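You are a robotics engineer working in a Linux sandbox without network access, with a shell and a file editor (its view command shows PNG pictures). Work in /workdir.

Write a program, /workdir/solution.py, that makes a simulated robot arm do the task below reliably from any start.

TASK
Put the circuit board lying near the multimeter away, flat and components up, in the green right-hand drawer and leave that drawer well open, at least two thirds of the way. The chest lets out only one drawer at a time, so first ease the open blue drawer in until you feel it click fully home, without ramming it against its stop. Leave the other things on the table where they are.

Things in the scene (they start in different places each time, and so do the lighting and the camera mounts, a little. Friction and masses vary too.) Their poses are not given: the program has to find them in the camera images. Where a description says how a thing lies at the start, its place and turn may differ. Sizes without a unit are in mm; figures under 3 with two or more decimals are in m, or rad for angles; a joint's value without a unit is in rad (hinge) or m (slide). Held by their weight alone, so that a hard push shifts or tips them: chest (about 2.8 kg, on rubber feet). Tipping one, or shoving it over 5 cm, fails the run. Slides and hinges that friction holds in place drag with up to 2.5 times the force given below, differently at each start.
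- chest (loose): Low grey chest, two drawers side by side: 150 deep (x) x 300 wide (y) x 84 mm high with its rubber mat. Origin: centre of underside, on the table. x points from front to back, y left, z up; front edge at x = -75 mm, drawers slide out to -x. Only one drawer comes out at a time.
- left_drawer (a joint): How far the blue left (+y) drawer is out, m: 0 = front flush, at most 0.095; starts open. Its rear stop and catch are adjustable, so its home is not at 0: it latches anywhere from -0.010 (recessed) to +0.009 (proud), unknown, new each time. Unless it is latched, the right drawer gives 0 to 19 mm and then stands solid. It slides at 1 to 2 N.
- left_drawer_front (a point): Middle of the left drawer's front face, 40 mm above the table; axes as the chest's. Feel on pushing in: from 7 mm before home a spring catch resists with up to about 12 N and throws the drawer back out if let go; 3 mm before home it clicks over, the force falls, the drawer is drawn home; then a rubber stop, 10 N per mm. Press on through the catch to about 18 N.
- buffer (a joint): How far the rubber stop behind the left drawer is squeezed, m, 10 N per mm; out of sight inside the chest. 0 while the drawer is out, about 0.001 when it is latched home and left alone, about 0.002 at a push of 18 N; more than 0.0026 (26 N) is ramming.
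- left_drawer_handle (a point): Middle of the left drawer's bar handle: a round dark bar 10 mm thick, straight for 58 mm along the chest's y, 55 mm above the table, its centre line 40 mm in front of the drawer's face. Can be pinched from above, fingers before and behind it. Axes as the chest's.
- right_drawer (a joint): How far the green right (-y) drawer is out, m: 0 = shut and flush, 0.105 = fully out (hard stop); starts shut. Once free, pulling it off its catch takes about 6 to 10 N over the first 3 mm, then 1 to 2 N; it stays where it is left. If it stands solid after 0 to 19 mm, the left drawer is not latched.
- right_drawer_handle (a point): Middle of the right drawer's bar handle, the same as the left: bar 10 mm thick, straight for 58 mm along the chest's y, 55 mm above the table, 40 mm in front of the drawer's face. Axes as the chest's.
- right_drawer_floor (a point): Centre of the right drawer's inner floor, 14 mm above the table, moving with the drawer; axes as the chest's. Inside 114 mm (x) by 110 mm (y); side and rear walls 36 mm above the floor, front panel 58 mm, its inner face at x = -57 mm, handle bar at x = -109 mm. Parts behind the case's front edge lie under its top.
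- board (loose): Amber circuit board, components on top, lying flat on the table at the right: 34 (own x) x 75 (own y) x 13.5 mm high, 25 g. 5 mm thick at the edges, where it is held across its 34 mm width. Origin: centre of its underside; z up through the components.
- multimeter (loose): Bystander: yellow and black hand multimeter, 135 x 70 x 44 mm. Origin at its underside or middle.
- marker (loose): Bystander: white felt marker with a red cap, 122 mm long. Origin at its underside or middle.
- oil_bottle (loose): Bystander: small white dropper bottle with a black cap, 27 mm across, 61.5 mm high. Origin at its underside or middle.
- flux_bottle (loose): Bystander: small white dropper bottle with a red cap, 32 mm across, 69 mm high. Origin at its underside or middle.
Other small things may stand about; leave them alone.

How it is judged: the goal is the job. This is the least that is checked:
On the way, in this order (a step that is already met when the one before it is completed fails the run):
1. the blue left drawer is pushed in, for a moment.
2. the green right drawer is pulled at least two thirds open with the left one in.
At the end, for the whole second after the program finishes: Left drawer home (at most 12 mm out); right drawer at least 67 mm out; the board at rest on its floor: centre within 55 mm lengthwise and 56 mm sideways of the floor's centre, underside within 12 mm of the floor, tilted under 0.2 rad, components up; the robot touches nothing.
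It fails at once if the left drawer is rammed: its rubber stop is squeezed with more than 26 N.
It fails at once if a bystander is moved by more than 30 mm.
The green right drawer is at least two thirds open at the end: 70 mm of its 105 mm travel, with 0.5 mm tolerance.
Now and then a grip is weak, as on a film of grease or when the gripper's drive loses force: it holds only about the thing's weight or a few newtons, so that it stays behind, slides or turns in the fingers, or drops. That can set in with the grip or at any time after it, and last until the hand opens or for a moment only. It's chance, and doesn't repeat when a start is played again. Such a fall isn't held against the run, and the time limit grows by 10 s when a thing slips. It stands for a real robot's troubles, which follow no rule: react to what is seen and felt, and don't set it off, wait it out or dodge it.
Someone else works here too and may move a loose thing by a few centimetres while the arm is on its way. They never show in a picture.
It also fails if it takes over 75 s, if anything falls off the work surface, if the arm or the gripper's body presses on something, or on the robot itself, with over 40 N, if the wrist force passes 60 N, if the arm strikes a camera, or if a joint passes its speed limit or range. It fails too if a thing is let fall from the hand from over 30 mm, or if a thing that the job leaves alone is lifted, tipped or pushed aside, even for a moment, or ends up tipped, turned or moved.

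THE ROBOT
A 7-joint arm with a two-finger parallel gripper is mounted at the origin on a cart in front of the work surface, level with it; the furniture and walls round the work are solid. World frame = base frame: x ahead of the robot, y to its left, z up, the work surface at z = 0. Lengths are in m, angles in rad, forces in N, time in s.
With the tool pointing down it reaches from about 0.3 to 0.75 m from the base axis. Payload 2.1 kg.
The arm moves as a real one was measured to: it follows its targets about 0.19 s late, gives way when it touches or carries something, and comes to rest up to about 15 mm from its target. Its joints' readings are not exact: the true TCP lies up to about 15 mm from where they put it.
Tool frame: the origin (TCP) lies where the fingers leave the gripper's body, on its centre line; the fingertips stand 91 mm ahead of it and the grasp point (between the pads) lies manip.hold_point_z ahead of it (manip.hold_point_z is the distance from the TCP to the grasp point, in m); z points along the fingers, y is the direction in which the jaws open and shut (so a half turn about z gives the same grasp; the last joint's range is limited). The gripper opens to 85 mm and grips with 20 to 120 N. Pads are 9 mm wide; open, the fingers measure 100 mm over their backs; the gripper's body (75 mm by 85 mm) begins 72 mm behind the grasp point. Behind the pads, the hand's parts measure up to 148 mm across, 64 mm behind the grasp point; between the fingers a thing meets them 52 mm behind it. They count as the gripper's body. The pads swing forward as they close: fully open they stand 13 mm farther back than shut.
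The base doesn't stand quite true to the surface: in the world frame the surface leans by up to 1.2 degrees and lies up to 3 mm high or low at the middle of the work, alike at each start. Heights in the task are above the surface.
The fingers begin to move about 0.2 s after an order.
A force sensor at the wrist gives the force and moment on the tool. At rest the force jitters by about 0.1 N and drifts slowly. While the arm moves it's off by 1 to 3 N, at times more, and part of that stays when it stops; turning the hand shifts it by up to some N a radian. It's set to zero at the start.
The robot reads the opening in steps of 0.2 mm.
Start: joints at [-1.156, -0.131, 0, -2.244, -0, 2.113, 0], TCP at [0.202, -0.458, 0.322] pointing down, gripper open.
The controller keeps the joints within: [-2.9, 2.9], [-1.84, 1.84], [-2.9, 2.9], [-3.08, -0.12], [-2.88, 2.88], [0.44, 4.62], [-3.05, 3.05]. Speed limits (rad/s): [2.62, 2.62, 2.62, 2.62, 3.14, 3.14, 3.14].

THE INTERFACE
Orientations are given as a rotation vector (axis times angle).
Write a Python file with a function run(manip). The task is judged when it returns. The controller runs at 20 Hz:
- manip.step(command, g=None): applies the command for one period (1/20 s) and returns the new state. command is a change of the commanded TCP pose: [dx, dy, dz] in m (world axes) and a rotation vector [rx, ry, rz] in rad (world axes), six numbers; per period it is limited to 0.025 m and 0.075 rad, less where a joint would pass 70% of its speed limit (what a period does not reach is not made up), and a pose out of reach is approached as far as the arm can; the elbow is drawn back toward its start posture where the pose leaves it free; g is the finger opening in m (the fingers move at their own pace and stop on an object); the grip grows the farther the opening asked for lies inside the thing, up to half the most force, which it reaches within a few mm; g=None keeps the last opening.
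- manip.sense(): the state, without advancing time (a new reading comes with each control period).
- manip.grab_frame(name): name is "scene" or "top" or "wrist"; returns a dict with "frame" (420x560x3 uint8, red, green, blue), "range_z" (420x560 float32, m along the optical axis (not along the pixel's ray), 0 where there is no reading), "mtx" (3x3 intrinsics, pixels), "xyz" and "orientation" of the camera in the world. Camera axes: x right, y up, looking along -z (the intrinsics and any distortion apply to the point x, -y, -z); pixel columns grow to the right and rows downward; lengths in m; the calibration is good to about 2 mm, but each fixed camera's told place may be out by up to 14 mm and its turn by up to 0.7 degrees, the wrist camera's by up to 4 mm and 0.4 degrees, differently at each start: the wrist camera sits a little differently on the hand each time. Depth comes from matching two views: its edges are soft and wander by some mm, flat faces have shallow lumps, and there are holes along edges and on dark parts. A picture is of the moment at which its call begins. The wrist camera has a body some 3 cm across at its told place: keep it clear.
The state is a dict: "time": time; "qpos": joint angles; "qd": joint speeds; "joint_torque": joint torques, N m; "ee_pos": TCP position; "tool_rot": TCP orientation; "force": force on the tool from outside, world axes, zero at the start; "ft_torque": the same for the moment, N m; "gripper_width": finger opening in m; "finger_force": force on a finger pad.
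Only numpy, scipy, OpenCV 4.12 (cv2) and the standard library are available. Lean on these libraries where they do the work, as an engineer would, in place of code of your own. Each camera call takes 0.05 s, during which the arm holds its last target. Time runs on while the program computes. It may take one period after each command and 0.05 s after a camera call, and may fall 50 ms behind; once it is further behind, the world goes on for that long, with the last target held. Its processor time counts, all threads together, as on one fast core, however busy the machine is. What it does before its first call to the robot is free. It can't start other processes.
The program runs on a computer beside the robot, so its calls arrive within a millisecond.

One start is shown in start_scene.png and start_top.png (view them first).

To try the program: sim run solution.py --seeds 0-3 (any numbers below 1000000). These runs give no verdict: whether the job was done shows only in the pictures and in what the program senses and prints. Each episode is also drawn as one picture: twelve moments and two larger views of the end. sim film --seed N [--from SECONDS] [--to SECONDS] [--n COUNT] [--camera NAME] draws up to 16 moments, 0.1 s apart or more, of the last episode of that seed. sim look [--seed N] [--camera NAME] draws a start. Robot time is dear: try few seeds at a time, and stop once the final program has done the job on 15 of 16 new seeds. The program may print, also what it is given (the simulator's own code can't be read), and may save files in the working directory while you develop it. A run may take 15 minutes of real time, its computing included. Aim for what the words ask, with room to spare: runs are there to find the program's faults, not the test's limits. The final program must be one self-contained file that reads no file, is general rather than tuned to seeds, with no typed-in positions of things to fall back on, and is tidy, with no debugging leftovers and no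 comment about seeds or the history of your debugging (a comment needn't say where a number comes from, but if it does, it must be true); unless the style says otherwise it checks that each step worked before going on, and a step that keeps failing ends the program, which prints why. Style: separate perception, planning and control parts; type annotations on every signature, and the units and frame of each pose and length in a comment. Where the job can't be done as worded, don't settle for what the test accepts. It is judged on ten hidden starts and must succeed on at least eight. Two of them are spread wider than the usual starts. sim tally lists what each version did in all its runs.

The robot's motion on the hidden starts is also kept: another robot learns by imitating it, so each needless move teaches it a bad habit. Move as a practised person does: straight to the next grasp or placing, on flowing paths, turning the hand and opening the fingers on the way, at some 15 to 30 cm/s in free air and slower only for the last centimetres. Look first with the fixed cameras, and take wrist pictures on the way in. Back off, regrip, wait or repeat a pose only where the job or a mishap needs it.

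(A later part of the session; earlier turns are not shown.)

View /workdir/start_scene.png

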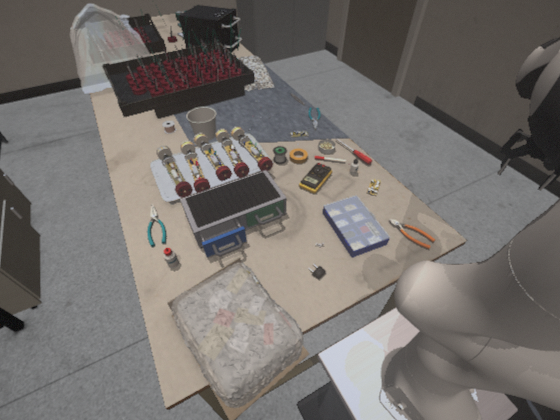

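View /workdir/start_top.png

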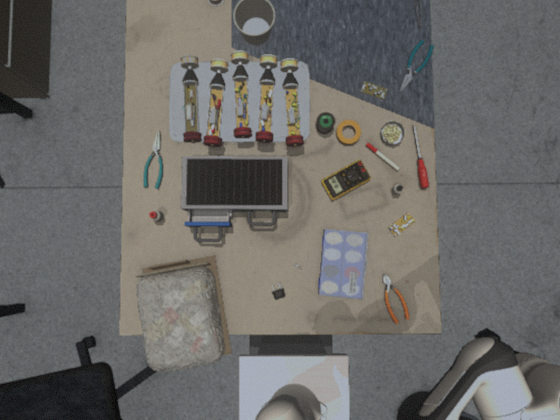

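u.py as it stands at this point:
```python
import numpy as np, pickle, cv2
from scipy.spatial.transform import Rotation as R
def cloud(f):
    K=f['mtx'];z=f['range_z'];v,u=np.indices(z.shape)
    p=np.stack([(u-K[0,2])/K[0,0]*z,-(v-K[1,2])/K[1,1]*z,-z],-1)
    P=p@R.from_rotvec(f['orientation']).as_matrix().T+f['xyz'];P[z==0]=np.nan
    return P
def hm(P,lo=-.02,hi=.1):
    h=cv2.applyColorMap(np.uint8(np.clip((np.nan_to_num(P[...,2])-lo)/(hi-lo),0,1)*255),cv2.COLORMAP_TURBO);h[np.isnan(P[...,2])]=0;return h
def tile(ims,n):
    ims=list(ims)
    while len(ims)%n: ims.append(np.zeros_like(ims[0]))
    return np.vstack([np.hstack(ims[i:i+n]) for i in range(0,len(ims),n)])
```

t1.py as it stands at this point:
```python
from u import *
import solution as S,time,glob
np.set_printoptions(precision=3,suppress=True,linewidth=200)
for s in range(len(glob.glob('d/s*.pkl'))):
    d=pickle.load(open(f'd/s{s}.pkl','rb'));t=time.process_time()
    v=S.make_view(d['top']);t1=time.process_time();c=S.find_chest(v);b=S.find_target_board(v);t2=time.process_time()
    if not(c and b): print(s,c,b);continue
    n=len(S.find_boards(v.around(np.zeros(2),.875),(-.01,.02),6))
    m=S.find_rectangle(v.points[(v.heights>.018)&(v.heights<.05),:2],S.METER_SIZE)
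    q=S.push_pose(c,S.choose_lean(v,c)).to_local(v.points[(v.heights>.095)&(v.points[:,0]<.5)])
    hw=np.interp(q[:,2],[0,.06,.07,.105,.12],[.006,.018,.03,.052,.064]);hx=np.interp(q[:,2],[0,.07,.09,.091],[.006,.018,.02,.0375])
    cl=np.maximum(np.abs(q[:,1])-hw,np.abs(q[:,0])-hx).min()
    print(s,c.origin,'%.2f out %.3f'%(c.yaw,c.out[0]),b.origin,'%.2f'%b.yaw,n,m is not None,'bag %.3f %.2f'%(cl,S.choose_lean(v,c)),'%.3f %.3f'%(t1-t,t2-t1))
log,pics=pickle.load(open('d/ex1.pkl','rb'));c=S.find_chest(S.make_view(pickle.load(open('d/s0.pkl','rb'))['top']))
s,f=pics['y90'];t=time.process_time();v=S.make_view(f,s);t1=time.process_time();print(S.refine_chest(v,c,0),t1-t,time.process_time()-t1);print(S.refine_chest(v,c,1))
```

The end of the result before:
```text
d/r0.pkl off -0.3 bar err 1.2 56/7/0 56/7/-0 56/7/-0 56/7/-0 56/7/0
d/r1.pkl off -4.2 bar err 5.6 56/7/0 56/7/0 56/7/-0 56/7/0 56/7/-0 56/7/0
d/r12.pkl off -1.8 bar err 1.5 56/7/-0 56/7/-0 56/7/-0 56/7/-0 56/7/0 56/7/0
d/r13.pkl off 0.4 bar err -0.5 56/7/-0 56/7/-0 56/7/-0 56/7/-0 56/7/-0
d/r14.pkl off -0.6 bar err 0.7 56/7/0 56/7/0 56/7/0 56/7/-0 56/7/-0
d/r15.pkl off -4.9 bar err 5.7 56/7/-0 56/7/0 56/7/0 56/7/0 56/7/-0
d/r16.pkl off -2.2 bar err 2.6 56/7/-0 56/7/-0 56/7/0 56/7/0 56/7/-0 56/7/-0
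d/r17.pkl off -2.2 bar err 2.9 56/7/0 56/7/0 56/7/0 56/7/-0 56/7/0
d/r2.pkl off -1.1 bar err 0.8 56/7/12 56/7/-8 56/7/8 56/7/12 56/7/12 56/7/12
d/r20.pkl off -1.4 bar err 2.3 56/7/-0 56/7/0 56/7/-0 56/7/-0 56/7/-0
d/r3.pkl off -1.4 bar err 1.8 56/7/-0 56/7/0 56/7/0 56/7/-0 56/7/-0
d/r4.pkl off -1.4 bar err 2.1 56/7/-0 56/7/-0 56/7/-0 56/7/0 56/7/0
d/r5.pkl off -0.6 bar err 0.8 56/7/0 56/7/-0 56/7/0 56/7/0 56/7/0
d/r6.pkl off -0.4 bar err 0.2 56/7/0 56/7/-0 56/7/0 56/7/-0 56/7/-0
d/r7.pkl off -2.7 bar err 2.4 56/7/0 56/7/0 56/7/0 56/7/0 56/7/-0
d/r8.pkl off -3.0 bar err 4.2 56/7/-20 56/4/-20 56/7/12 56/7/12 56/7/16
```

```bash
cd /workdir; python3 - <<'E'
from u import *
ims=[]
for s,t in((2,13.6),(2,14.3),(8,15.9),(8,16.5)):
    log,pics=pickle.load(open(f'd/r{s}.pkl','rb'));ims.append([f['frame'][...,::-1] for n,st,f,_ in pics if n=='wrist' and st['time']>=t][0])
cv2.imwrite('a.png',tile(ims,2))
E
python3 t1.py | head -24 | grep -vc ' 1 True'; sed -n '/^class Guide/,$p' solution.py
```

View /workdir/a.png

```text
0
class Guide:
    """Keeps a route's goal and finger opening while the arm follows it."""

    precise = False

    def __init__(self, goal: Pose, opening: Optional[float] = None) -> None:
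        self.goal = goal
        self.opening = opening  # m

    def watch(self, arm: Arm, time_left: float) -> bool:
        """Called before each step with the route's remaining time (s); False stops the route."""
        return True


class CameraGuide(Guide):
    """Takes wrist pictures on the way in; stops at a bump, or if the goal is not to be seen."""

    precise = True
    window = (1.15, 0.35)  # s before the end of the route between which pictures are taken
    INTERVAL = 0.25  # s between pictures
    COMMIT = 0.55  # s before the end by which the goal must have been seen
    BUMP = 10.0  # N

    def __init__(self, goal: Pose) -> None:
        super().__init__(goal)
        self.next_picture = 0.0  # s
        self.seen = False

    def watch(self, arm: Arm, time_left: float) -> bool:
        if self.window[1] < time_left < self.window[0] and arm.time >= self.next_picture:
            self.next_picture = arm.time + self.INTERVAL - PERIOD / 2
            view = arm.look("wrist")
            if view is not None:
                self.see(arm, view)
        bumped = np.linalg.norm(arm.force - arm.forces[0]) > self.BUMP
        return time_left > self.COMMIT or (self.seen and not bumped)

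    def see(self, arm: Arm, view: View) -> None:
        """Update `goal` and `seen` from a picture."""
        raise NotImplementedError


class HandleGuide(CameraGuide):
    """Leads the hand to a drawer's handle, with the fingers `opening` m apart."""

    def __init__(self, chest: Chest, side: int, pose_for: Callable[[Chest], Pose],
                 opening: float) -> None:
        super().__init__(pose_for(chest))
        self.chest, self.side, self.pose_for, self.final_opening = chest, side, pose_for, opening

    def watch(self, arm: Arm, time_left: float) -> bool:
        if self.chest.to_local(arm.target.origin)[2] > BAR_HEIGHT + 0.02:
            self.opening = self.final_opening
        return super().watch(arm, time_left)

    def see(self, arm: Arm, view: View) -> None:
        chest = refine_chest(view, self.chest, self.side)
        if chest is not None:
            self.chest, self.goal, self.seen = chest, self.pose_for(chest), True


class PickGuide(CameraGuide):
    """Leads the open fingers down on either side of the board."""

    window = (1.25, 0.2)

    def __init__(self, board: Board) -> None:
        self.board = board
        self.obstacles = np.empty((0, 3))  # m, world
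        self.misses = 0  # pictures in a row without the board
        self.judged = False  # whether a nudge has been looked for
        self.grasp = plan_grasp(board, self.obstacles, HAND_YAW_MIDDLE)
        self.nudge: Optional[Array] = None  # m, world: the slide that a cramped board needs first
        super().__init__(self.grasp.hand)

    def watch(self, arm: Arm, time_left: float) -> bool:
        if time_left < self.window[0]:
            self.opening = self.grasp.opening
        if time_left < self.COMMIT and self.grasp.clearance < LEAST_CLEARANCE and not self.judged:
            self.judged = True
            self.nudge = None if self.board.leans else plan_nudge(self.board, self.obstacles)
        return self.nudge is None and super().watch(arm, time_left)

    def see(self, arm: Arm, view: View) -> None:
        height = self.board.origin @ view.normal - view.level
        view = view.around(self.board.origin, 0.14)
        span = 0.026 + BOARD_SIZE[1] / 2 * np.hypot(*self.board.normal[:2])
        boards = find_boards(view, (height - span, max(height, 0.0) + span), most=1)
        self.misses = 0 if boards else self.misses + 1
        self.seen = bool(boards) or (self.seen and self.misses < 2)
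        if boards:
            self.board = boards[0]
            nearby = view.around(self.board.origin, 0.08).points[::5]
            self.obstacles = obstacles_among(np.vstack([self.obstacles, nearby]), self.board)
            self.grasp = plan_grasp(self.board, self.obstacles, self.goal.yaw)
            self.goal = self.grasp.hand


class PlaceGuide(CameraGuide):
    """Leads the board into the right drawer, and stops if it is lost."""

    window = (1.25, 0.55)

    def __init__(self, chest: Chest, start: Array, overhang: float) -> None:
        super().__init__(place_pose(chest, overhang))
        self.chest = chest
        self.overhang = overhang  # m along tool x from the tip to the board's centre
        self.seen = True
        self.last_held = start  # m, world: the tip when the grip last had the board's width

    def watch(self, arm: Arm, time_left: float) -> bool:
        if arm.holds(BOARD_SIZE[0]):
            self.last_held = arm.tip
        return not arm.is_shut and super().watch(arm, time_left)

    def see(self, arm: Arm, view: View) -> None:
        offsets = view.points - arm.tip.astype(np.float32)
        in_hand = np.einsum("ij,ij->i", offsets, offsets) < 0.06 ** 2
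        board = measure_board(view.select(in_hand), Pose(arm.tip, arm.yaw + np.pi / 2, view.normal))
        if board is not None:
            self.overhang = arm.rotation.inv().apply(board.origin - arm.tip)[0]
        across = offsets @ arm.rotation.apply([0.0, 1.0, 0.0]).astype(np.float32)
        beyond = view.select(~in_hand | (np.abs(across) > BOARD_SIZE[0] / 2 + 0.006))
        self.chest = refine_chest(beyond, self.chest, RIGHT) or self.chest
        self.goal = place_pose(self.chest, self.overhang)


def bear_down(arm: Arm, chest: Chest, force: Array, weight: float) -> Array:
    """Velocity (m/s, world) that puts `weight` N on a bar, given the tared `force` (N, world).

    The weight keeps the chest's feet from sliding while a catch resists.
    """
    sunk = BAR_HEIGHT - TIP_UNDER_BAR - chest.to_local(arm.target.origin)[2]
    speed = np.clip(0.006 * (weight - force @ chest.normal), -0.06, 0.06)
    return -chest.normal * np.clip(speed, 8 * (-0.001 - sunk), 8 * (0.022 - sunk))


def ease_home(arm: Arm, chest: Chest, most_force: float) -> bool:
    """Push the left drawer through its catch with up to `most_force` N; True if it feels home."""
    inward, bias = chest.axes[:, 0], arm.tare()
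    flush = CHEST_FRONT - BAR_STANDOFF - BAR_RADIUS - FINGER_THICKNESS  # m, chest x of the tip
    speed, peak, clicked, on_stop = 0.0, 0.0, False, 0
    catch_at = -np.inf  # m out, where the catch began to resist
    deadline = arm.time + 8.0
    while arm.time < deadline:
        force = arm.force - bias
        load = -force @ inward
        out = flush - chest.to_local(arm.tip + TIP_UNDER_BAR * arm.target.normal)[0]
        if out < 0.024 and load > 7.0 and not clicked:
            peak, catch_at = max(peak, load), max(catch_at, out)
        clicked = clicked or (peak > 0 and load < 0.65 * peak and out < catch_at - 0.0015)
        on_stop += clicked and load > 0.85 * peak
        if on_stop >= 4:  # clicked over and standing on the stop: more would only shove the chest
            return True
        if load > most_force or out < max(catch_at - 0.016, -0.024):
            return bool(out < LATCHED_OUT + 0.004 and peak > 0)
        wanted = 0.02 if peak > 0 else np.clip(3.0 * (out - speed * LAG - 0.010), 0.03, 0.10)
        speed = min(wanted, speed + 0.4 * PERIOD)
        arm.slide(inward * speed + bear_down(arm, chest, force, np.clip(load - 3.0, 0.0, 7.0)))
    return False


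def pull_open(arm: Arm, chest: Chest, bias: Array) -> tuple[Chest, bool]:
    """Draw the pinched right drawer out, with the wrist force tared by `bias` (N, world).

    Returns the chest as it comes to rest, and whether the drawer stood solid. Pictures tell
    the drawer's own travel from a slide of the whole chest.
    """
    speed, slid, out, last_look = 0.0, 0.0, chest.out[RIGHT], arm.tip
    shut = chest.to_local(arm.tip)[0] + out  # m, chest x of the tip at no travel
    free_at = out  # m of travel at which it last ran lightly
    deadline = arm.time + 6.0
    while arm.time < deadline and arm.holds(2 * BAR_RADIUS):
        if out < 0.055 and np.linalg.norm(arm.tip - last_look) > 0.018:
            last_look, view = arm.tip, arm.look("wrist")
            seen = view and align_to_front_edge(view, chest)
            if seen:
                slid += seen.to_local(arm.tip)[0] - chest.to_local(arm.tip)[0]
                chest = seen
        outward, force = -chest.axes[:, 0], arm.force - bias
        load = -force @ outward
        out = shut - chest.to_local(arm.tip)[0]
        if load < 10.0:
            free_at = out
        if load > 17.5 or out > free_at + 0.006 or slid > 0.012 or (load > 10.0 and out > WELL_OPEN):
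            return chest.with_out(RIGHT, out), bool(out < 0.04)
        to_go = PULL_TO - out - speed * LAG - 0.003  # the arm coasts and springs back a little
        if to_go < 0.001:
            return chest.with_out(RIGHT, PULL_TO), False
        in_catch = out < 0.003 or (out < 0.03 and load > 7.0)
        speed = min(0.045 if in_catch else 0.14, 0.015 + 3.0 * to_go, speed + 0.5 * PERIOD)
        arm.slide(outward * speed + bear_down(arm, chest, force, 8.0 if in_catch else 0.0))
    return chest.with_out(RIGHT, out), False


# --------------------------------------------------------------------------------------------
# The job
# --------------------------------------------------------------------------------------------

class Job:
    """The steps of the task, each checked and, if need be, tried again."""

    def __init__(self, manip: Any) -> None:
        self.arm = Arm(manip)
        self.way_out: list[Array] = []  # m, world: corners by which the hand leaves a contact
        for _ in range(ATTEMPTS):
            self.survey = self.arm.look("top")
            self.chest = self.survey and find_chest(self.survey)
            self.board = self.survey and find_target_board(self.survey)
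            if self.chest and self.board:
                return
        raise StepFailed(f"the top camera does not show the {'board' if self.chest else 'chest'}")

    def go_over(self, guide: Guide, top: float, end_speed: float) -> bool:
        """Arch over to the guide's goal at world z `top` (m), arriving at `end_speed` (m/s)."""
        corners, self.way_out = self.way_out, []
        corners += arch(corners[-1] if corners else self.arm.target.origin, guide.goal, top)
        return self.arm.follow(plan_route(self.arm.target, corners, guide.goal, end_speed), guide)

    def go_straight(self, tip: Array, end_speed: float = 0.0) -> None:
        """Move the tip in a line to `tip` (m, world), arriving at `end_speed` (m/s)."""
        goal = replace(self.arm.target, origin=tip)
        self.arm.follow(plan_route(self.arm.target, [], goal, end_speed), Guide(goal))

    def hover(self, over: Array, height: float, opening: Optional[float] = None) -> None:
        """Rise to `height` (m) above the point `over` (m, world), the fingers `opening` m apart."""
        start, z = self.arm.target, self.chest.origin[2] + height
        guide = Guide(Pose(np.append(over[:2], z), start.yaw, self.chest.normal), opening)
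        corner = np.append(start.origin[:2], 0.8 * z + 0.2 * start.origin[2])
        self.arm.follow(plan_route(start, [corner], guide.goal), guide)

    def find_chest_again(self) -> None:
        """Back away upward and look for a chest that is not where it was."""
        self.hover(self.chest.to_world([CHEST_FRONT - 0.07, -0.1, 0.0]), 0.22)
        view = self.arm.look("wrist")
        for side in (LEFT, RIGHT):
            self.chest = (view and refine_chest(view, self.chest, side)) or self.chest

    def latch_left(self, most_force: float) -> None:
        """Push the blue drawer home with the shut fingers, with up to `most_force` N."""
        arm, lean = self.arm, choose_lean(self.survey, self.chest)
        for _ in range(ATTEMPTS):
            guide = HandleGuide(self.chest, LEFT, partial(push_pose, lean=lean), 0.0)
            if np.linalg.norm(arm.tip - guide.goal.origin) > 0.35:
                route = plan_route(arm.target, swoop(guide.goal), guide.goal, CREEP_SPEED)
                arrived = arm.follow(route, guide)
            else:
                arrived = self.go_over(guide, self.chest.origin[2] + OVER_HANDLES, CREEP_SPEED)
            self.chest = guide.chest
            if not arrived:
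                self.find_chest_again()
                continue
            home = ease_home(arm, self.chest, most_force)
            inward = self.chest.axes[:, 0]
            self.way_out = [arm.tip - 0.008 * inward, arm.tip - 0.011 * inward]
            if home:
                self.chest = self.chest.with_out(LEFT, 0.0)
                return
        raise StepFailed("the blue drawer does not go home")

    def open_right(self) -> None:
        """Pinch the green drawer's bar, pull the drawer out and let go."""
        arm, locked = self.arm, False
        for _ in range(ATTEMPTS):
            if locked:
                self.latch_left(FIRM_PUSH)
            guide = HandleGuide(self.chest, RIGHT, pinch_pose, BAR_OPENING)
            arrived = self.go_over(guide, self.chest.origin[2] + OVER_HANDLES, 0.0)
            self.chest = guide.chest
            if not arrived:
                locked = False
                self.find_chest_again()
                continue
            bias = arm.tare()
            arm.move_fingers(0.0, np.zeros(3))
            self.chest, locked = pull_open(arm, self.chest, bias)
            if locked:  # shut it again, so that the blue drawer can go home
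                self.go_straight(pinch_pose(self.chest.with_out(RIGHT, -0.012)).origin)
                self.chest = self.chest.with_out(RIGHT, 0.0)
            arm.move_fingers(BAR_OPENING, pinch_pose(self.chest).origin - arm.target.origin)
            if self.chest.out[RIGHT] > WELL_OPEN:
                return
        raise StepFailed(f"the green drawer {'stays locked' if locked else 'does not open'}")

    def nudge_board(self, slide: Array) -> None:
        """Press the shut fingers lightly on the board and draw it along `slide` (m, world)."""
        arm = self.arm
        arm.move_fingers(0.0, np.zeros(3))
        self.go_straight(self.board.to_world([0, 0, BOARD_HEIGHT + TOUCH_MARGIN]), CREEP_SPEED)
        arm.touch_down(0.02)
        self.go_straight(arm.target.origin - 0.006 * UP)
        self.go_straight(arm.target.origin + slide + shorten(slide, 0.005))  # the arm gives a little

    def pick(self) -> bool:
        """Set the fingers down beside the board and close them; True if they hold it."""
        arm, guide = self.arm, PickGuide(self.board)
        top = travel_level(self.survey, self.chest, arm.tip, guide.goal.origin)
        arrived = self.go_over(guide, max(top, self.board.origin[2] + VIEW_HEIGHT), CREEP_SPEED)
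        self.board = guide.board
        if guide.nudge is not None:
            self.nudge_board(guide.nudge)
        if not arrived or arm.touch_down(0.008 if self.board.leans else 0.016) < -0.005:
            return False
        swing = pad_setback(arm.opening) - pad_setback(BOARD_SIZE[0])
        arm.move_fingers(0.0, UP * (swing - 0.0005))  # the fingertips skim the surface
        if arm.holds(BOARD_SIZE[0]):
            return True
        arm.move_fingers(guide.grasp.opening, np.zeros(3))
        return False

    def place(self) -> Optional[Array]:
        """Set the board down in the drawer. If it is lost on the way, returns where (m, world)."""
        arm = self.arm
        guide = PlaceGuide(self.chest, arm.tip, arm.target.to_local(self.board.origin)[0])
        for _ in range(ATTEMPTS):
            top = travel_level(self.survey, self.chest, arm.tip, guide.goal.origin)
            down = self.go_over(guide, top, CREEP_SPEED) and arm.touch_down(0.016) > -0.015
            self.chest = guide.chest
            if down:
                arm.move_fingers(RELEASE_OPENING, np.zeros(3))
                return None
            if arm.is_shut:
                return guide.last_held
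        raise StepFailed("the board does not come down on the drawer's floor")

    def look_for_board(self, lost_at: Optional[Array]) -> None:
        """Find the board after a release, or after a mishap at `lost_at` (m, world)."""
        arm, taken_from = self.arm, self.board.origin
        spot = arm.tip if lost_at is None else lost_at
        blind_side = arm.target.axes[:, 0]
        viewpoints = [(0.15, 0.04), (0.22, 0.11), (0.30, 0.20)]  # m: height, shift to the blind side
        if lost_at is None:
            viewpoints[0] = (VIEW_HEIGHT, 0.0)
        for height, shift in viewpoints:
            self.hover(spot + shift * blind_side, height, max(RELEASE_OPENING, arm.opening))
            for camera in ("wrist", "top", "scene"):
                view = arm.look(camera)
                boards = view and find_boards(view.along(taken_from, spot, 0.16), (-0.01, 0.11), 1)
                if boards and np.hypot(*boards[0].origin[:2]) < REACH:
                    self.board = boards[0]
                    if camera == "wrist":
                        self.chest = refine_chest(view, self.chest, RIGHT) or self.chest
                    else:  # a fixed camera is trusted for the height above the table only
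                        drop = view.on_table(self.board.origin)[2] - self.chest.origin[2]
                        self.board = replace(self.board, origin=self.board.origin - drop * UP)
                    return
        raise StepFailed("the board is nowhere to be seen")

    def stow_board(self) -> None:
        """Move the board until it is seen to lie flat in the green drawer."""
        for _ in range(ATTEMPTS + 2):
            self.look_for_board(self.place() if self.pick() else self.board.origin)
            if not self.board.components_up:
                raise StepFailed("the board has fallen on its components and cannot be turned over")
            if lies_in_drawer(self.board, self.chest):
                return
        raise StepFailed("the board could not be brought into the drawer")


def run(manip: Any) -> None:
    """Do the task; print the reason if a step keeps failing."""
    try:
        job = Job(manip)
        job.latch_left(PUSH)
        job.open_right()
        job.stow_board()
        if job.chest.out[RIGHT] < LEAST_OPEN:
            job.open_right()
            job.hover(job.arm.tip, OVER_HANDLES)
        print("Done: the board lies in the open green drawer.")
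    except StepFailed as failure:
        print(f"Stopped: {failure}.")
```

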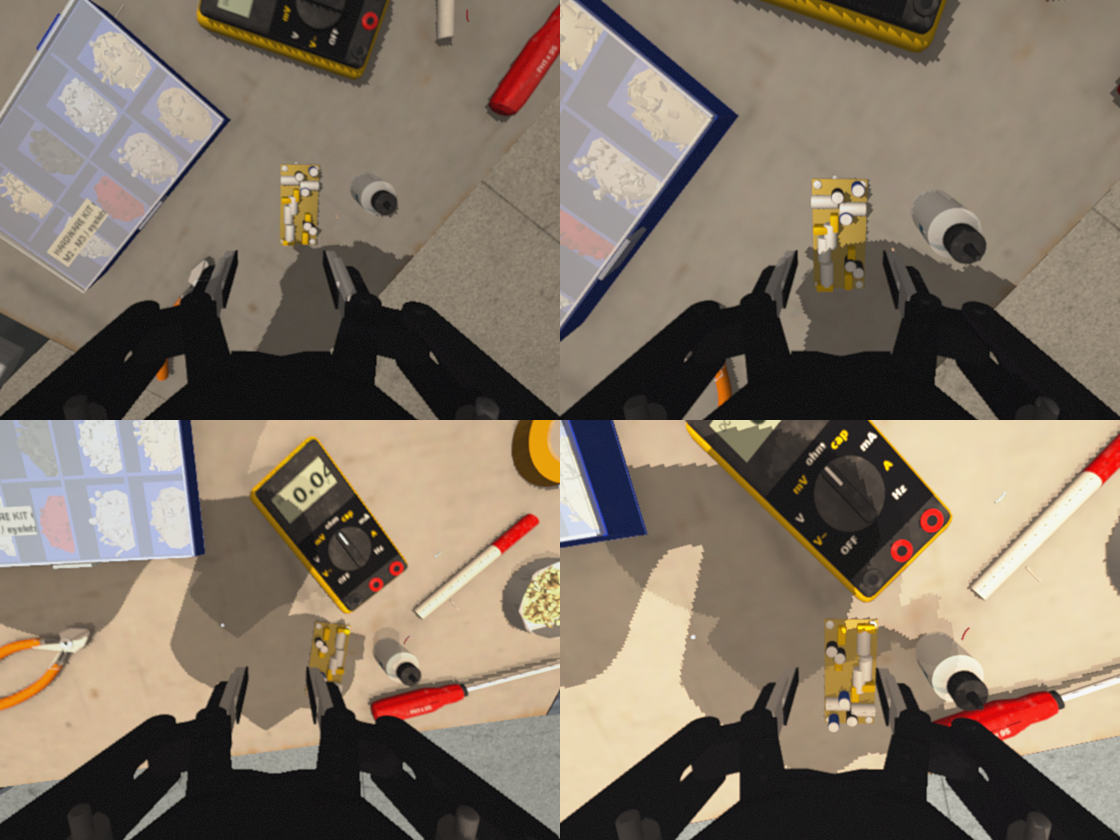

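```bash
cd /workdir && wc -l solution.py && sed -n 1,520p solution.py
```

```bash
cd /workdir && sed -n 520,860p solution.py
```

```bash
cd /workdir && sed -n 860,1250p solution.py
```

```text
1226 solution.py
"""Latch the blue drawer, open the green one and lay the circuit board in it.

Units are m, rad, N and s throughout. Frames:
  world  the robot's base frame: x ahead, y left, z up. Used unless another frame is named.
  chest  origin under the chest's centre, x from front to back, y left, z up from the table.
  board  origin at the centre of the underside, x across, y along, z up.
  tool   origin at the TCP, z along the fingers, y along the travel of the jaws.
A "height" is measured from the table. The "tip" is the point between the shut fingertips.
A "yaw" is the heading of an x axis about the world's z.
"""
from dataclasses import dataclass, replace
from functools import partial
from typing import Any, Callable, Optional

import cv2
import numpy as np
from scipy.interpolate import BSpline
from scipy.optimize import least_squares
from scipy.spatial.transform import Rotation

cv2.setNumThreads(1)
Array = np.ndarray
UP = np.array([0.0, 0.0, 1.0])

# Chest, m, chest frame.
CHEST_HEIGHT = 0.084
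CHEST_FRONT = -0.075
MAT_SIZE = (0.126, 0.274)
LEFT, RIGHT = 0, 1
DRAWER_Y = (0.076, -0.076)  # centre lines of the left and right drawers
PANEL_THICKNESS = 0.012
FLOOR_HEIGHT = 0.014
FLOOR_SIZE = (0.114, 0.110)
BAR_STANDOFF = 0.040  # from a drawer's face to its bar's centre line
BAR_HEIGHT = 0.055
BAR_RADIUS = 0.005
POST_Y = 0.036  # from the middle of a bar to the posts that carry it
LATCHED_OUT = 0.012  # most that the latched left drawer stands out
PULL_TO = 0.100  # travel aimed for with the right drawer
WELL_OPEN = 0.085  # least travel that leaves room for the hand
LEAST_OPEN = 0.076  # least travel to leave it at: two thirds, and a margin for the camera
PUSH, FIRM_PUSH = 18.0, 20.5  # N, most on the left drawer: at first, and if it did not latch

# Board and multimeter, m, own frames.
BOARD_SIZE = (0.034, 0.075)
BOARD_EDGE = 0.005  # thickness
BOARD_HEIGHT = 0.0135  # over the components
METER_SIZE = (0.070, 0.135)

# Robot.
PERIOD = 0.05  # s
LAG = 0.2  # s by which the hand trails its target
TIP_Z = 0.091  # m from the TCP to the tip, tool frame
FINGER_THICKNESS = 0.006  # m, near the tip
HAND_LEVELS = (0.0, 0.060, 0.070, 0.091, 0.120)  # m behind the tip; the shut hand's size there:
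HAND_HALF_THICKNESS = (0.005, 0.012, 0.018, 0.038, 0.038)  # m, tool x
HAND_HALF_WIDTH = (0.006, 0.018, 0.030, 0.043, 0.064)  # m, tool y
REACH = 0.80  # m from the base axis
# Modified Denavit-Hartenberg rows: a (m), d (m), twist (quarter turns).
LINKS = ((0.0, 0.333, 0), (0.0, 0.0, -1), (0.0, 0.316, 1), (0.0825, 0.0, 1),
         (-0.0825, 0.384, -1), (0.0, 0.0, 1), (0.088, 0.0, 1))
# The arm's give and drag: springs at the hand and in the joints, and joint friction.
FLANGE_Z = -0.101  # m, tool frame: where the hand's springs act
HAND_STIFFNESS = np.diag([380.0] * 3 + [14.0] * 3)  # N/m and N m/rad
JOINT_STIFFNESS = np.diag([40.0, 30.0, 50.0, 25.0, 35.0, 25.0, 10.0])  # N m/rad
JOINT_FRICTION = np.array([0.72, 1.13, 0.51, 0.85, 0.94, 0.63, 0.39])  # N m
JOINT_BIAS = np.array([-0.10, -0.95, 0.27, 0.58, 0.09, 0.16, -0.08])  # N m
HAND_YAW_MIDDLE = -1.35  # rad; the hand turns within a quarter turn of this yaw

ATTEMPTS = 3


class StepFailed(Exception):
    """A step of the job could not be done; the message says why."""


def upright(normal: Array, yaw: float) -> Rotation:
    """Axes with z along the unit vector `normal` (world) and x heading along `yaw` (rad)."""
    lean = Rotation.from_quat([-normal[1], normal[0], 0.0, 1.0 + normal[2]])
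    return lean * Rotation.from_rotvec(UP * yaw)


def nearest_half_turn(angle: float, to: float) -> float:
    """`angle` plus the number of half turns that brings it closest to `to` (rad)."""
    return to + (angle - to + np.pi / 2) % np.pi - np.pi / 2


def shorten(vector: Array, most: float) -> Array:
    """`vector`, cut down to the length `most` (same unit) if it is longer."""
    return vector * min(1.0, most / (np.linalg.norm(vector) + 1e-12))


def pad_setback(opening: float) -> float:
    """How far the fingertips stand behind the tip at a finger opening (m, along tool z)."""
    return 0.013 * (opening / 0.085) ** 3


@dataclass(frozen=True)
class Pose:
    """An upright frame. As a pose of the hand: the tip, with the fingers along -normal."""
    origin: Array  # m, world
    yaw: float  # rad
    normal: Array  # unit z axis, world

    @property
    def axes(self) -> Array:
        """The frame's axes in the world, as columns."""
        return upright(self.normal, self.yaw).as_matrix()

    def to_world(self, local: Any) -> Array:
        """Points (m) from this frame to the world."""
        return np.asarray(local) @ self.axes.T + self.origin

    def to_local(self, points: Array) -> Array:
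        """Points (m) from the world to this frame."""
        return (points - self.origin) @ self.axes


@dataclass(frozen=True)
class Chest(Pose):
    """The chest frame and the state of the drawers."""
    out: tuple[float, float]  # m that the left and right drawers are out

    def with_out(self, side: int, out: float) -> "Chest":
        """The same chest with one drawer `out` m out."""
        return replace(self, out=(out, self.out[RIGHT]) if side == LEFT else (self.out[LEFT], out))

    def bar(self, side: int) -> Array:
        """Middle of a drawer's bar (m, chest frame)."""
        return np.array([CHEST_FRONT - self.out[side] - BAR_STANDOFF, DRAWER_Y[side], BAR_HEIGHT])


@dataclass(frozen=True)
class Board(Pose):
    """The board frame, taken as level unless the board clearly leans."""
    tilt: float  # rad from level
    components_up: bool

    @property
    def leans(self) -> bool:
        """Whether it is propped up on something, with no surface right under its middle."""
        return bool(self.normal[2] < np.cos(0.15))


# --------------------------------------------------------------------------------------------
# Perception
# --------------------------------------------------------------------------------------------

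@dataclass(frozen=True)
class View:
    """One picture as coloured points, without the robot's hand."""
    points: Array  # N x 3, m, world
    colours: Array  # N x 3, red, green and blue as multiples of the table's
    heights: Array  # N, m
    normal: Array  # the table's unit normal, world
    level: float  # m; the table is the plane normal . point = level
    grain: float  # m that a pixel covers on the table

    def on_table(self, point: Array) -> Array:
        """The point of the table under `point` (m, world)."""
        return point - (point @ self.normal - self.level) * self.normal

    def select(self, mask: Array) -> "View":
        """The part of the view where `mask` is true."""
        keep = np.flatnonzero(mask)
        return replace(self, points=self.points.take(keep, 0), colours=self.colours.take(keep, 0),
                       heights=self.heights[keep])

    def around(self, centre: Array, half_side: float) -> "View":
        """The part of the view within a square about `centre` (m, world)."""
        return self.select((np.abs(self.points[:, 0] - centre[0]) < half_side)
                           & (np.abs(self.points[:, 1] - centre[1]) < half_side))

    def along(self, start: Array, end: Array, radius: float) -> "View":
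        """The part of the view within `radius` of the line from `start` to `end` (m, world)."""
        line = (end - start)[:2]
        view = self.around((start + end) / 2, np.abs(line).max() / 2 + radius)
        offsets = view.points[:, :2] - start[:2]
        share = np.clip(offsets @ line / (line @ line + 1e-9), 0, 1)
        return view.select(np.linalg.norm(offsets - share[:, None] * line, axis=1) < radius)


class Grid:
    """A plan-view raster that covers points `xy` with a margin (m, in the points' frame)."""

    def __init__(self, xy: Array, cell: float, margin: float) -> None:
        self.cell = cell
        self.corner = xy.min(axis=0) - margin
        self.shape = tuple(np.ceil((xy.max(axis=0) + margin - self.corner) / cell).astype(int) + 1)

    def index(self, xy: Array) -> tuple[Array, Array]:
        """Rows and columns of points (m); those outside fall on the border."""
        cells = np.clip(np.rint((xy - self.corner) / self.cell), 0, np.subtract(self.shape, 1))
        return cells[:, 0].astype(int), cells[:, 1].astype(int)

    def draw(self, xy: Array) -> Array:
        """An image that is 1 in the cells that hold one of the points (m)."""
        image = np.zeros(self.shape, np.uint8)
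        image[self.index(xy)] = 1
        return image

    def peak(self, image: Array) -> Array:
        """Place (m) of an image's greatest value."""
        return self.corner + self.cell * np.array(np.unravel_index(image.argmax(), self.shape))

    def kernel_points(self, radius: float) -> Array:
        """Offsets (m) of the cells of a square filter kernel from its middle."""
        count = int(radius / self.cell)
        return self.cell * np.moveaxis(np.mgrid[-count:count + 1, -count:count + 1], 0, -1)


def disc(size: int) -> Array:
    """A round structuring element, `size` pixels across."""
    return cv2.getStructuringElement(cv2.MORPH_ELLIPSE, (size, size))


def robust_fit(inputs: Array, values: Array, tolerance: float) -> tuple[Array, Array]:
    """RANSAC fit of values = inputs . slopes + offset (m): (slopes, offset) and the inliers."""
    design = np.column_stack([inputs, np.ones(len(values))])
    picks = np.random.default_rng(0).integers(len(values), size=(80, design.shape[1]))
    guesses = np.einsum("nij,nj->in", np.linalg.pinv(design[picks]), values[picks])
    misfit = np.minimum(np.abs(design @ guesses - values[:, None]), tolerance).sum(axis=0)
    model = guesses[:, misfit.argmin()]
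    for _ in range(2):
        inliers = np.abs(design @ model - values) < tolerance
        model = np.linalg.lstsq(design[inliers], values[inliers], rcond=None)[0]
    return model, inliers


def bounding_box(xy: Array) -> tuple[Array, Array, float]:
    """Tightest rectangle round points: centre (m), short and long side (m), short side's yaw."""
    centre, sides, degrees = cv2.minAreaRect((xy * 1000).astype(np.float32))
    yaw = np.radians(degrees) + (np.pi / 2 if sides[0] > sides[1] else 0.0)
    return np.array(centre) / 1000, np.sort(sides) / 1000, yaw


def find_rectangle(xy: Array, size: tuple[float, float]) -> Optional[tuple[Array, float]]:
    """Centre (m) and yaw of the solid patch of points whose outline best matches `size` (m)."""
    if len(xy) < 30:
        return None
    grid = Grid(xy, 0.004, 0.03)
    image = cv2.morphologyEx(grid.draw(xy), cv2.MORPH_CLOSE, disc(3))
    image = cv2.dilate(cv2.erode(image, disc(5)), disc(7))
    labels = cv2.connectedComponents(image)[1][grid.index(xy)]
    best, least = None, 0.025
    for label in 1 + np.flatnonzero(np.bincount(labels)[1:] >= 30):
        centre, sides, yaw = bounding_box(xy[labels == label])
        misfit = np.abs(sides - size).max()
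        if misfit < least:
            best, least = (centre, yaw), misfit
    return best


def camera_axes(frame: dict) -> Array:
    """A camera's right, down and forward directions in the world, as columns."""
    return Rotation.from_rotvec(frame["orientation"]).as_matrix() * [1, -1, -1]


def deproject(frame: dict, depth: Array) -> Array:
    """Each pixel's point (m, world) at the given depths (m along the optical axis)."""
    mtx = frame["mtx"]
    right = ((np.arange(depth.shape[1]) - mtx[0, 2]) / mtx[0, 0]).astype(np.float32)
    down = ((np.arange(depth.shape[0]) - mtx[1, 2]) / mtx[1, 1]).astype(np.float32)
    return cv2.transform(cv2.merge([depth * right, depth * down[:, None], depth]),
                         np.column_stack([camera_axes(frame), frame["xyz"]]))


def wrist_camera_offset(frame: dict, state: dict) -> float:
    """How far the wrist camera sits from its told place (m, tool y), judged by the open fingers."""
    points = deproject(frame, frame["range_z"])[frame["range_z"] > 0] - state["ee_pos"]
    x, y, z = (points @ Rotation.from_rotvec(state["tool_rot"]).as_matrix()).T
    pads = (np.abs(x) < 0.015) & (z > 0.025) & (z < 0.065)
    sides = [y[pads & (np.abs(y - sign * state["gripper_width"] / 2) < 0.015)] for sign in (-1, 1)]
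    if min(map(len, sides)) < 50:
        return 0.0
    return float(np.clip(-(np.median(sides[0]) + np.median(sides[1])) / 2, -0.005, 0.005))


def hand_mask(frame: dict, points: Array, state: dict) -> Array:
    """The pixels of a wrist picture that show the hand; `points` are the pixels' (m, world)."""
    tool = Rotation.from_rotvec(state["tool_rot"]).as_matrix()
    ahead = points.reshape(-1, 3) @ tool[:, 2].astype(np.float32) - state["ee_pos"] @ tool[:, 2]
    mask = (ahead.reshape(points.shape[:2]) < 0.05) & (frame["range_z"] > 0)
    mask = cv2.dilate(mask.astype(np.uint8), np.ones((9, 9), np.uint8))
    half = state["gripper_width"] / 2
    end = TIP_Z - pad_setback(2 * half)
    for sign in (-1, 1):
        finger = np.array([(x, sign * (half + y), z) for x in (-0.013, 0.013)  # m, tool frame
                           for y in (-0.003, 0.014) for z in (0.0, end)])
        seen = (finger @ tool.T + state["ee_pos"] - frame["xyz"]) @ camera_axes(frame)
        pixels = (seen / seen[:, 2:]) @ frame["mtx"][:2].T
        cv2.fillConvexPoly(mask, cv2.convexHull(pixels.astype(np.int32)), 1)
    return mask > 0


def make_view(frame: dict, hand_state: Optional[dict] = None) -> Optional[View]:
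    """Turn a picture into a View; None if it shows no table. Wrist pictures need the state."""
    depth, mtx = frame["range_z"], frame["mtx"]
    if hand_state is None:  # fill the holes on dark parts from their nearest readings
        nearest = cv2.distanceTransformWithLabels((depth == 0).astype(np.uint8), cv2.DIST_L2, 3,
                                                  labelType=cv2.DIST_LABEL_PIXEL)[1]
        depth = depth[depth > 0][nearest - 1]
    points = deproject(frame, depth)
    valid = (depth > 0) & (points[..., 2] > -0.04) & (points[..., 2] < 0.20)
    if hand_state is not None:
        valid &= ~hand_mask(frame, points, hand_state)
    keep = np.flatnonzero(valid)
    points = points.reshape(-1, 3).take(keep, 0)
    colours = frame["frame"].reshape(-1, 3).take(keep, 0).astype(np.float32)
    low = np.flatnonzero(points[:, 2] < 0.035)
    if len(low) < 3000:
        return None
    low = low[::len(low) // 1000]
    plane, inliers = robust_fit(points[low, :2], points[low, 2], 0.003)
    normal = np.array([-plane[0], -plane[1], 1.0])
    normal /= np.linalg.norm(normal)
    level = float(plane[2] * normal[2])
    colours /= np.median(colours[low[inliers]], axis=0)
    heights = points @ normal.astype(np.float32) - level
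    return View(points, colours, heights, normal, level, grain=frame["xyz"][2] / mtx[0, 0])


def is_yellow(view: View) -> Array:
    """Which points are amber or yellow."""
    red, green, blue = view.colours.T
    strength = (np.minimum(red, green) - blue) / (np.maximum(red, green) + 0.06)
    return (strength > 0.18) & (green > 0.7 * red) & (red > 0.3)


def find_chest(view: View) -> Optional[Chest]:
    """The chest in an overhead view, from its black mat and the blue drawer's panel."""
    mat = (np.abs(view.heights - CHEST_HEIGHT) < 0.015) & (view.colours.max(axis=1) < 0.6)
    found = find_rectangle(view.points[mat, :2], MAT_SIZE)
    if found is None:
        return None
    centre, yaw = found
    chest = Chest(view.on_table(np.append(centre, CHEST_HEIGHT)),
                  nearest_half_turn(yaw, np.arctan2(centre[1], centre[0])), view.normal, (0.0, 0.0))
    blue = (view.colours[:, 2] > 2 * view.colours[:, 0] + 0.1) & (view.heights > 0.035)
    x, y, _ = chest.to_local(view.points[blue]).T
    panel = (np.abs(y - DRAWER_Y[LEFT]) < 0.06) & (x < CHEST_FRONT + 0.02) & (x > CHEST_FRONT - 0.11)
    if panel.sum() < 15:
        return None
    return chest.with_out(LEFT, CHEST_FRONT + PANEL_THICKNESS / 2 - float(np.median(x[panel])))


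def align_to_front_edge(view: View, chest: Chest) -> Optional[Chest]:
    """The chest turned and slid so that its front lies on the edge seen in a wrist view."""
    x, y, _ = chest.to_local(view.points[np.abs(view.heights - CHEST_HEIGHT) < 0.007]).T
    near = (np.abs(x - CHEST_FRONT) < 0.08) & (np.abs(y) < 0.2)
    strips = np.arange(-0.2, 0.2, 0.005)  # m, chest y
    edge = np.full(len(strips), np.inf)  # m, chest x of the foremost point of each strip
    np.minimum.at(edge, np.digitize(y[near], strips) - 1, x[near])
    seen = np.isfinite(edge)
    if seen.sum() < 16:
        return None
    (slope, offset), inliers = robust_fit(strips[seen] + 0.0025, edge[seen], 0.002)
    if inliers.sum() < 16 or abs(slope) > 0.35:
        return None
    turned = replace(chest, origin=chest.to_world([offset, 0, 0]), yaw=chest.yaw - np.arctan(slope))
    return replace(turned, origin=turned.to_world([-CHEST_FRONT, 0, 0]))


def handle_distance(xy: Array) -> Array:
    """Signed distance (m) from a handle's centre line; `xy` from the bar's middle, chest axes."""
    x, y = xy[..., 0], np.abs(xy[..., 1]) - POST_Y
    return np.maximum(np.maximum(-x, y), (y - x + 0.007) / np.sqrt(2))


def find_handle(view: View, chest: Chest, side: int) -> Optional[Array]:
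    """Middle of a drawer's bar in a wrist view (x and y, m, chest frame)."""
    points = chest.to_local(view.points[np.abs(view.heights - BAR_HEIGHT - 0.012) < 0.016])
    points = points[(np.abs(points[:, 1] - DRAWER_Y[side]) < 0.1)
                    & (np.abs(points[:, 0] - CHEST_FRONT + 0.1) < 0.1)]
    level = points[points[:, 2] < BAR_HEIGHT + 0.008, :2]
    if len(level) < 100:
        return None
    grid = Grid(level, 0.002, 0.03)
    walls = cv2.dilate(grid.draw(points[points[:, 2] > BAR_HEIGHT + 0.012, :2]), disc(11))
    level = level[walls[grid.index(level)] == 0]
    cells = grid.kernel_points(0.06)
    gap = np.abs(handle_distance(cells))
    kernel = np.where(gap < BAR_RADIUS, 1.0, -0.4 * (gap < 0.02)) * (cells[..., 0] < 0.028)
    score = cv2.filter2D(grid.draw(level).astype(np.float32), -1, kernel / (kernel > 0).sum(),
                         borderType=cv2.BORDER_CONSTANT)
    if score.max() < 0.35:
        return None
    guess = grid.peak(score)
    own = level[(np.abs(handle_distance(level - guess)) < 0.008) & (level[:, 0] < guess[0] + 0.028)]

    def misfit(middle: Array) -> Array:
        return handle_distance(own - middle)

    return least_squares(misfit, guess, max_nfev=6).x


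def refine_chest(view: View, chest: Chest, side: int) -> Optional[Chest]:
    """The chest and one drawer's travel from a wrist view; None if its handle is not seen."""
    view = view.around(chest.to_world([CHEST_FRONT, 0, 0]), 0.24)
    chest = replace(chest, origin=view.on_table(chest.origin), normal=view.normal)
    aligned = align_to_front_edge(view, chest)
    chest = aligned or chest
    bar = find_handle(view, chest, side)
    if bar is None:
        return None
    dx, dy = bar - chest.bar(side)[:2]
    if aligned is None:
        return replace(chest, origin=chest.to_world([dx, dy, 0]))
    return replace(chest, origin=chest.to_world([0, dy, 0])).with_out(side, chest.out[side] - dx)


def measure_board(view: View, guess: Pose) -> Optional[Board]:
    """The board that lies about at `guess`; None if what lies there does not look like it."""
    view = view.around(guess.origin, 0.06)
    local = guess.to_local(view.points)
    inside = (np.abs(local[:, :2]) < np.add(BOARD_SIZE, (0.016, 0.024)) / 2).all(axis=1)
    red, green, _ = view.colours.T
    yellow = is_yellow(view)
    amber = inside & yellow
    if amber.sum() < 40 or np.median(green[amber] / red[amber]) < 0.84:  # too little, or orange
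        return None
    sample = local[amber][::1 + amber.sum() // 600]
    plane, flat = robust_fit(sample[:, :2], sample[:, 2], 2 * view.grain)
    relief = local[:, 2] - local[:, :2] @ plane[:2] - plane[2]  # m above the amber face
    face = yellow & (np.abs(relief) < 0.006 + 3 * view.grain)
    centre, sides, yaw = bounding_box(local[face & inside, :2])
    turn = upright(UP, yaw).as_matrix()[:2, :2]
    own = (local[:, :2] - centre) @ turn  # m, across and along the board, as seen from above
    body = (np.abs(own) < sides / 2).all(axis=1)
    true_sides = sides * np.hypot(1.0, plane[:2] @ turn)
    sized = (np.abs(true_sides - BOARD_SIZE) < np.add((0.006, 0.011), 3 * view.grain)).all()
    alone = (face & ~inside).sum() < 0.7 * amber.sum()
    filled = min((amber & (sign * own[:, 0] > 0)).sum() for sign in (-1, 1)) > 0.07 * body.sum()
    bright = (body & (red < 0.4 * np.median(red[amber]))).sum() < 0.22 * body.sum()
    if not (sized and alone and filled and bright and flat.mean() > 0.28):
        return None
    tilt = float(np.arctan(np.hypot(*plane[:2])))
    leans = tilt * BOARD_SIZE[0] > 0.002 + 3 * view.grain
    normal = guess.axes @ np.append(-plane[:2], 1.0) * np.cos(tilt) if leans else view.normal
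    origin = guess.to_world([*centre, centre @ plane[:2] + plane[2]]) - BOARD_EDGE * normal
    bare = view.grain < 0.002 and np.mean(relief[body] > 0.0025) < 0.2  # shows only from near by
    return Board(origin, guess.yaw + yaw, normal, tilt, components_up=not bare)


def find_boards(view: View, heights: tuple[float, float], most: int) -> list[Board]:
    """Up to `most` boards between two heights (m), the best match first."""
    amber = view.points[is_yellow(view) & (view.heights > heights[0]) & (view.heights < heights[1])]
    if len(amber) < 40:
        return []
    grid = Grid(amber[:, :2], 0.0035, 0.03)
    beside_taller = cv2.dilate(grid.draw(view.points[view.heights > heights[1], :2]), disc(5)) > 0
    image = np.where(beside_taller, 0, grid.draw(amber[:, :2])).astype(np.float32)
    cells = grid.kernel_points(0.056)
    yaws = np.linspace(0, np.pi, 18, endpoint=False)
    scores = []
    for yaw in yaws:
        outside = (np.abs(cells @ upright(UP, yaw).as_matrix()[:2, :2])
                   - np.divide(BOARD_SIZE, 2)).max(axis=-1)
        body, rim = outside < 0, (outside > 0.004) & (outside < 0.012)
        scores.append(cv2.filter2D(image, -1, body / body.sum() - rim / rim.sum(),
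                                   borderType=cv2.BORDER_CONSTANT))
    score, best_yaw = np.max(scores, axis=0), yaws[np.argmax(scores, axis=0)]
    boards = []
    while score.max() > 0.22 and len(boards) < most:
        row, column = np.unravel_index(score.argmax(), score.shape)
        centre = grid.peak(score)
        z = np.median(amber[np.linalg.norm(amber[:, :2] - centre, axis=1) < 0.045, 2])
        patch = view.around(centre, 0.06)
        board = measure_board(patch.select(~beside_taller[grid.index(patch.points[:, :2])]),
                              Pose(np.append(centre, z), best_yaw[row, column], view.normal))
        if board is not None:
            boards.append(board)
        cv2.circle(score, (int(column), int(row)), int(0.04 / grid.cell), 0, -1)
    return boards


def find_target_board(view: View) -> Optional[Board]:
    """Of the boards on the table within reach, the one nearest the multimeter (overhead view)."""
    view = view.around(np.zeros(2), REACH + BOARD_SIZE[1])
    boards = [board for board in find_boards(view, (-0.01, 0.022), most=4)
              if np.hypot(*board.origin[:2]) < REACH]
    if not boards:
        return None
    casing = (view.heights > 0.018) & (view.heights < 0.05)
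    meter = find_rectangle(view.points[casing, :2], METER_SIZE)
    if meter is None:
        return boards[0]
    meter_frame = Pose(np.append(meter[0], 0.0), meter[1], UP)
    offsets = np.abs(meter_frame.to_local(np.array([board.origin for board in boards]))[:, :2])
    gaps = np.linalg.norm(np.maximum(offsets - np.divide(METER_SIZE, 2), 0.0), axis=1)
    gaps[gaps < 0.005] = np.inf  # the multimeter's own casing
    return boards[gaps.argmin()] if np.isfinite(gaps.min()) else None


def obstacles_among(points: Array, board: Board) -> Array:
    """Those of the points (m, world) that belong to things standing round the board."""
    local = board.to_local(points)
    outside = (np.abs(local[:, :2]) > np.add(BOARD_SIZE, 0.012) / 2).any(axis=1)
    return points[outside & (local[:, 2] > (-0.004 if board.leans else 0.005))]


def lies_in_drawer(board: Board, chest: Chest) -> bool:
    """Whether the board lies flat on the right drawer's floor."""
    floor_x = CHEST_FRONT - chest.out[RIGHT] + PANEL_THICKNESS + FLOOR_SIZE[0] / 2
    offset = chest.to_local(board.origin) - [floor_x, DRAWER_Y[RIGHT], FLOOR_HEIGHT]
    return bool((np.abs(offset) < [*np.divide(FLOOR_SIZE, 2), 0.008]).all() and board.tilt < 0.17)


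# --------------------------------------------------------------------------------------------
# Planning
# --------------------------------------------------------------------------------------------

CRUISE_SPEED = 0.25  # m/s
CREEP_SPEED = 0.025  # m/s, into a contact
TURN_SPEED = 1.1  # rad/s
ACCELERATION = 0.6  # m/s^2
BAR_OPENING = 0.034  # m between the fingers on the way over a bar
BOARD_OPENINGS = (0.056, 0.050, 0.045)  # m on the way over the board, the roomiest first
LEAST_CLEARANCE, AMPLE_CLEARANCE = 0.001, 0.007  # m from the open fingers to other things
RELEASE_OPENING = 0.041  # m, inside the drawer
```

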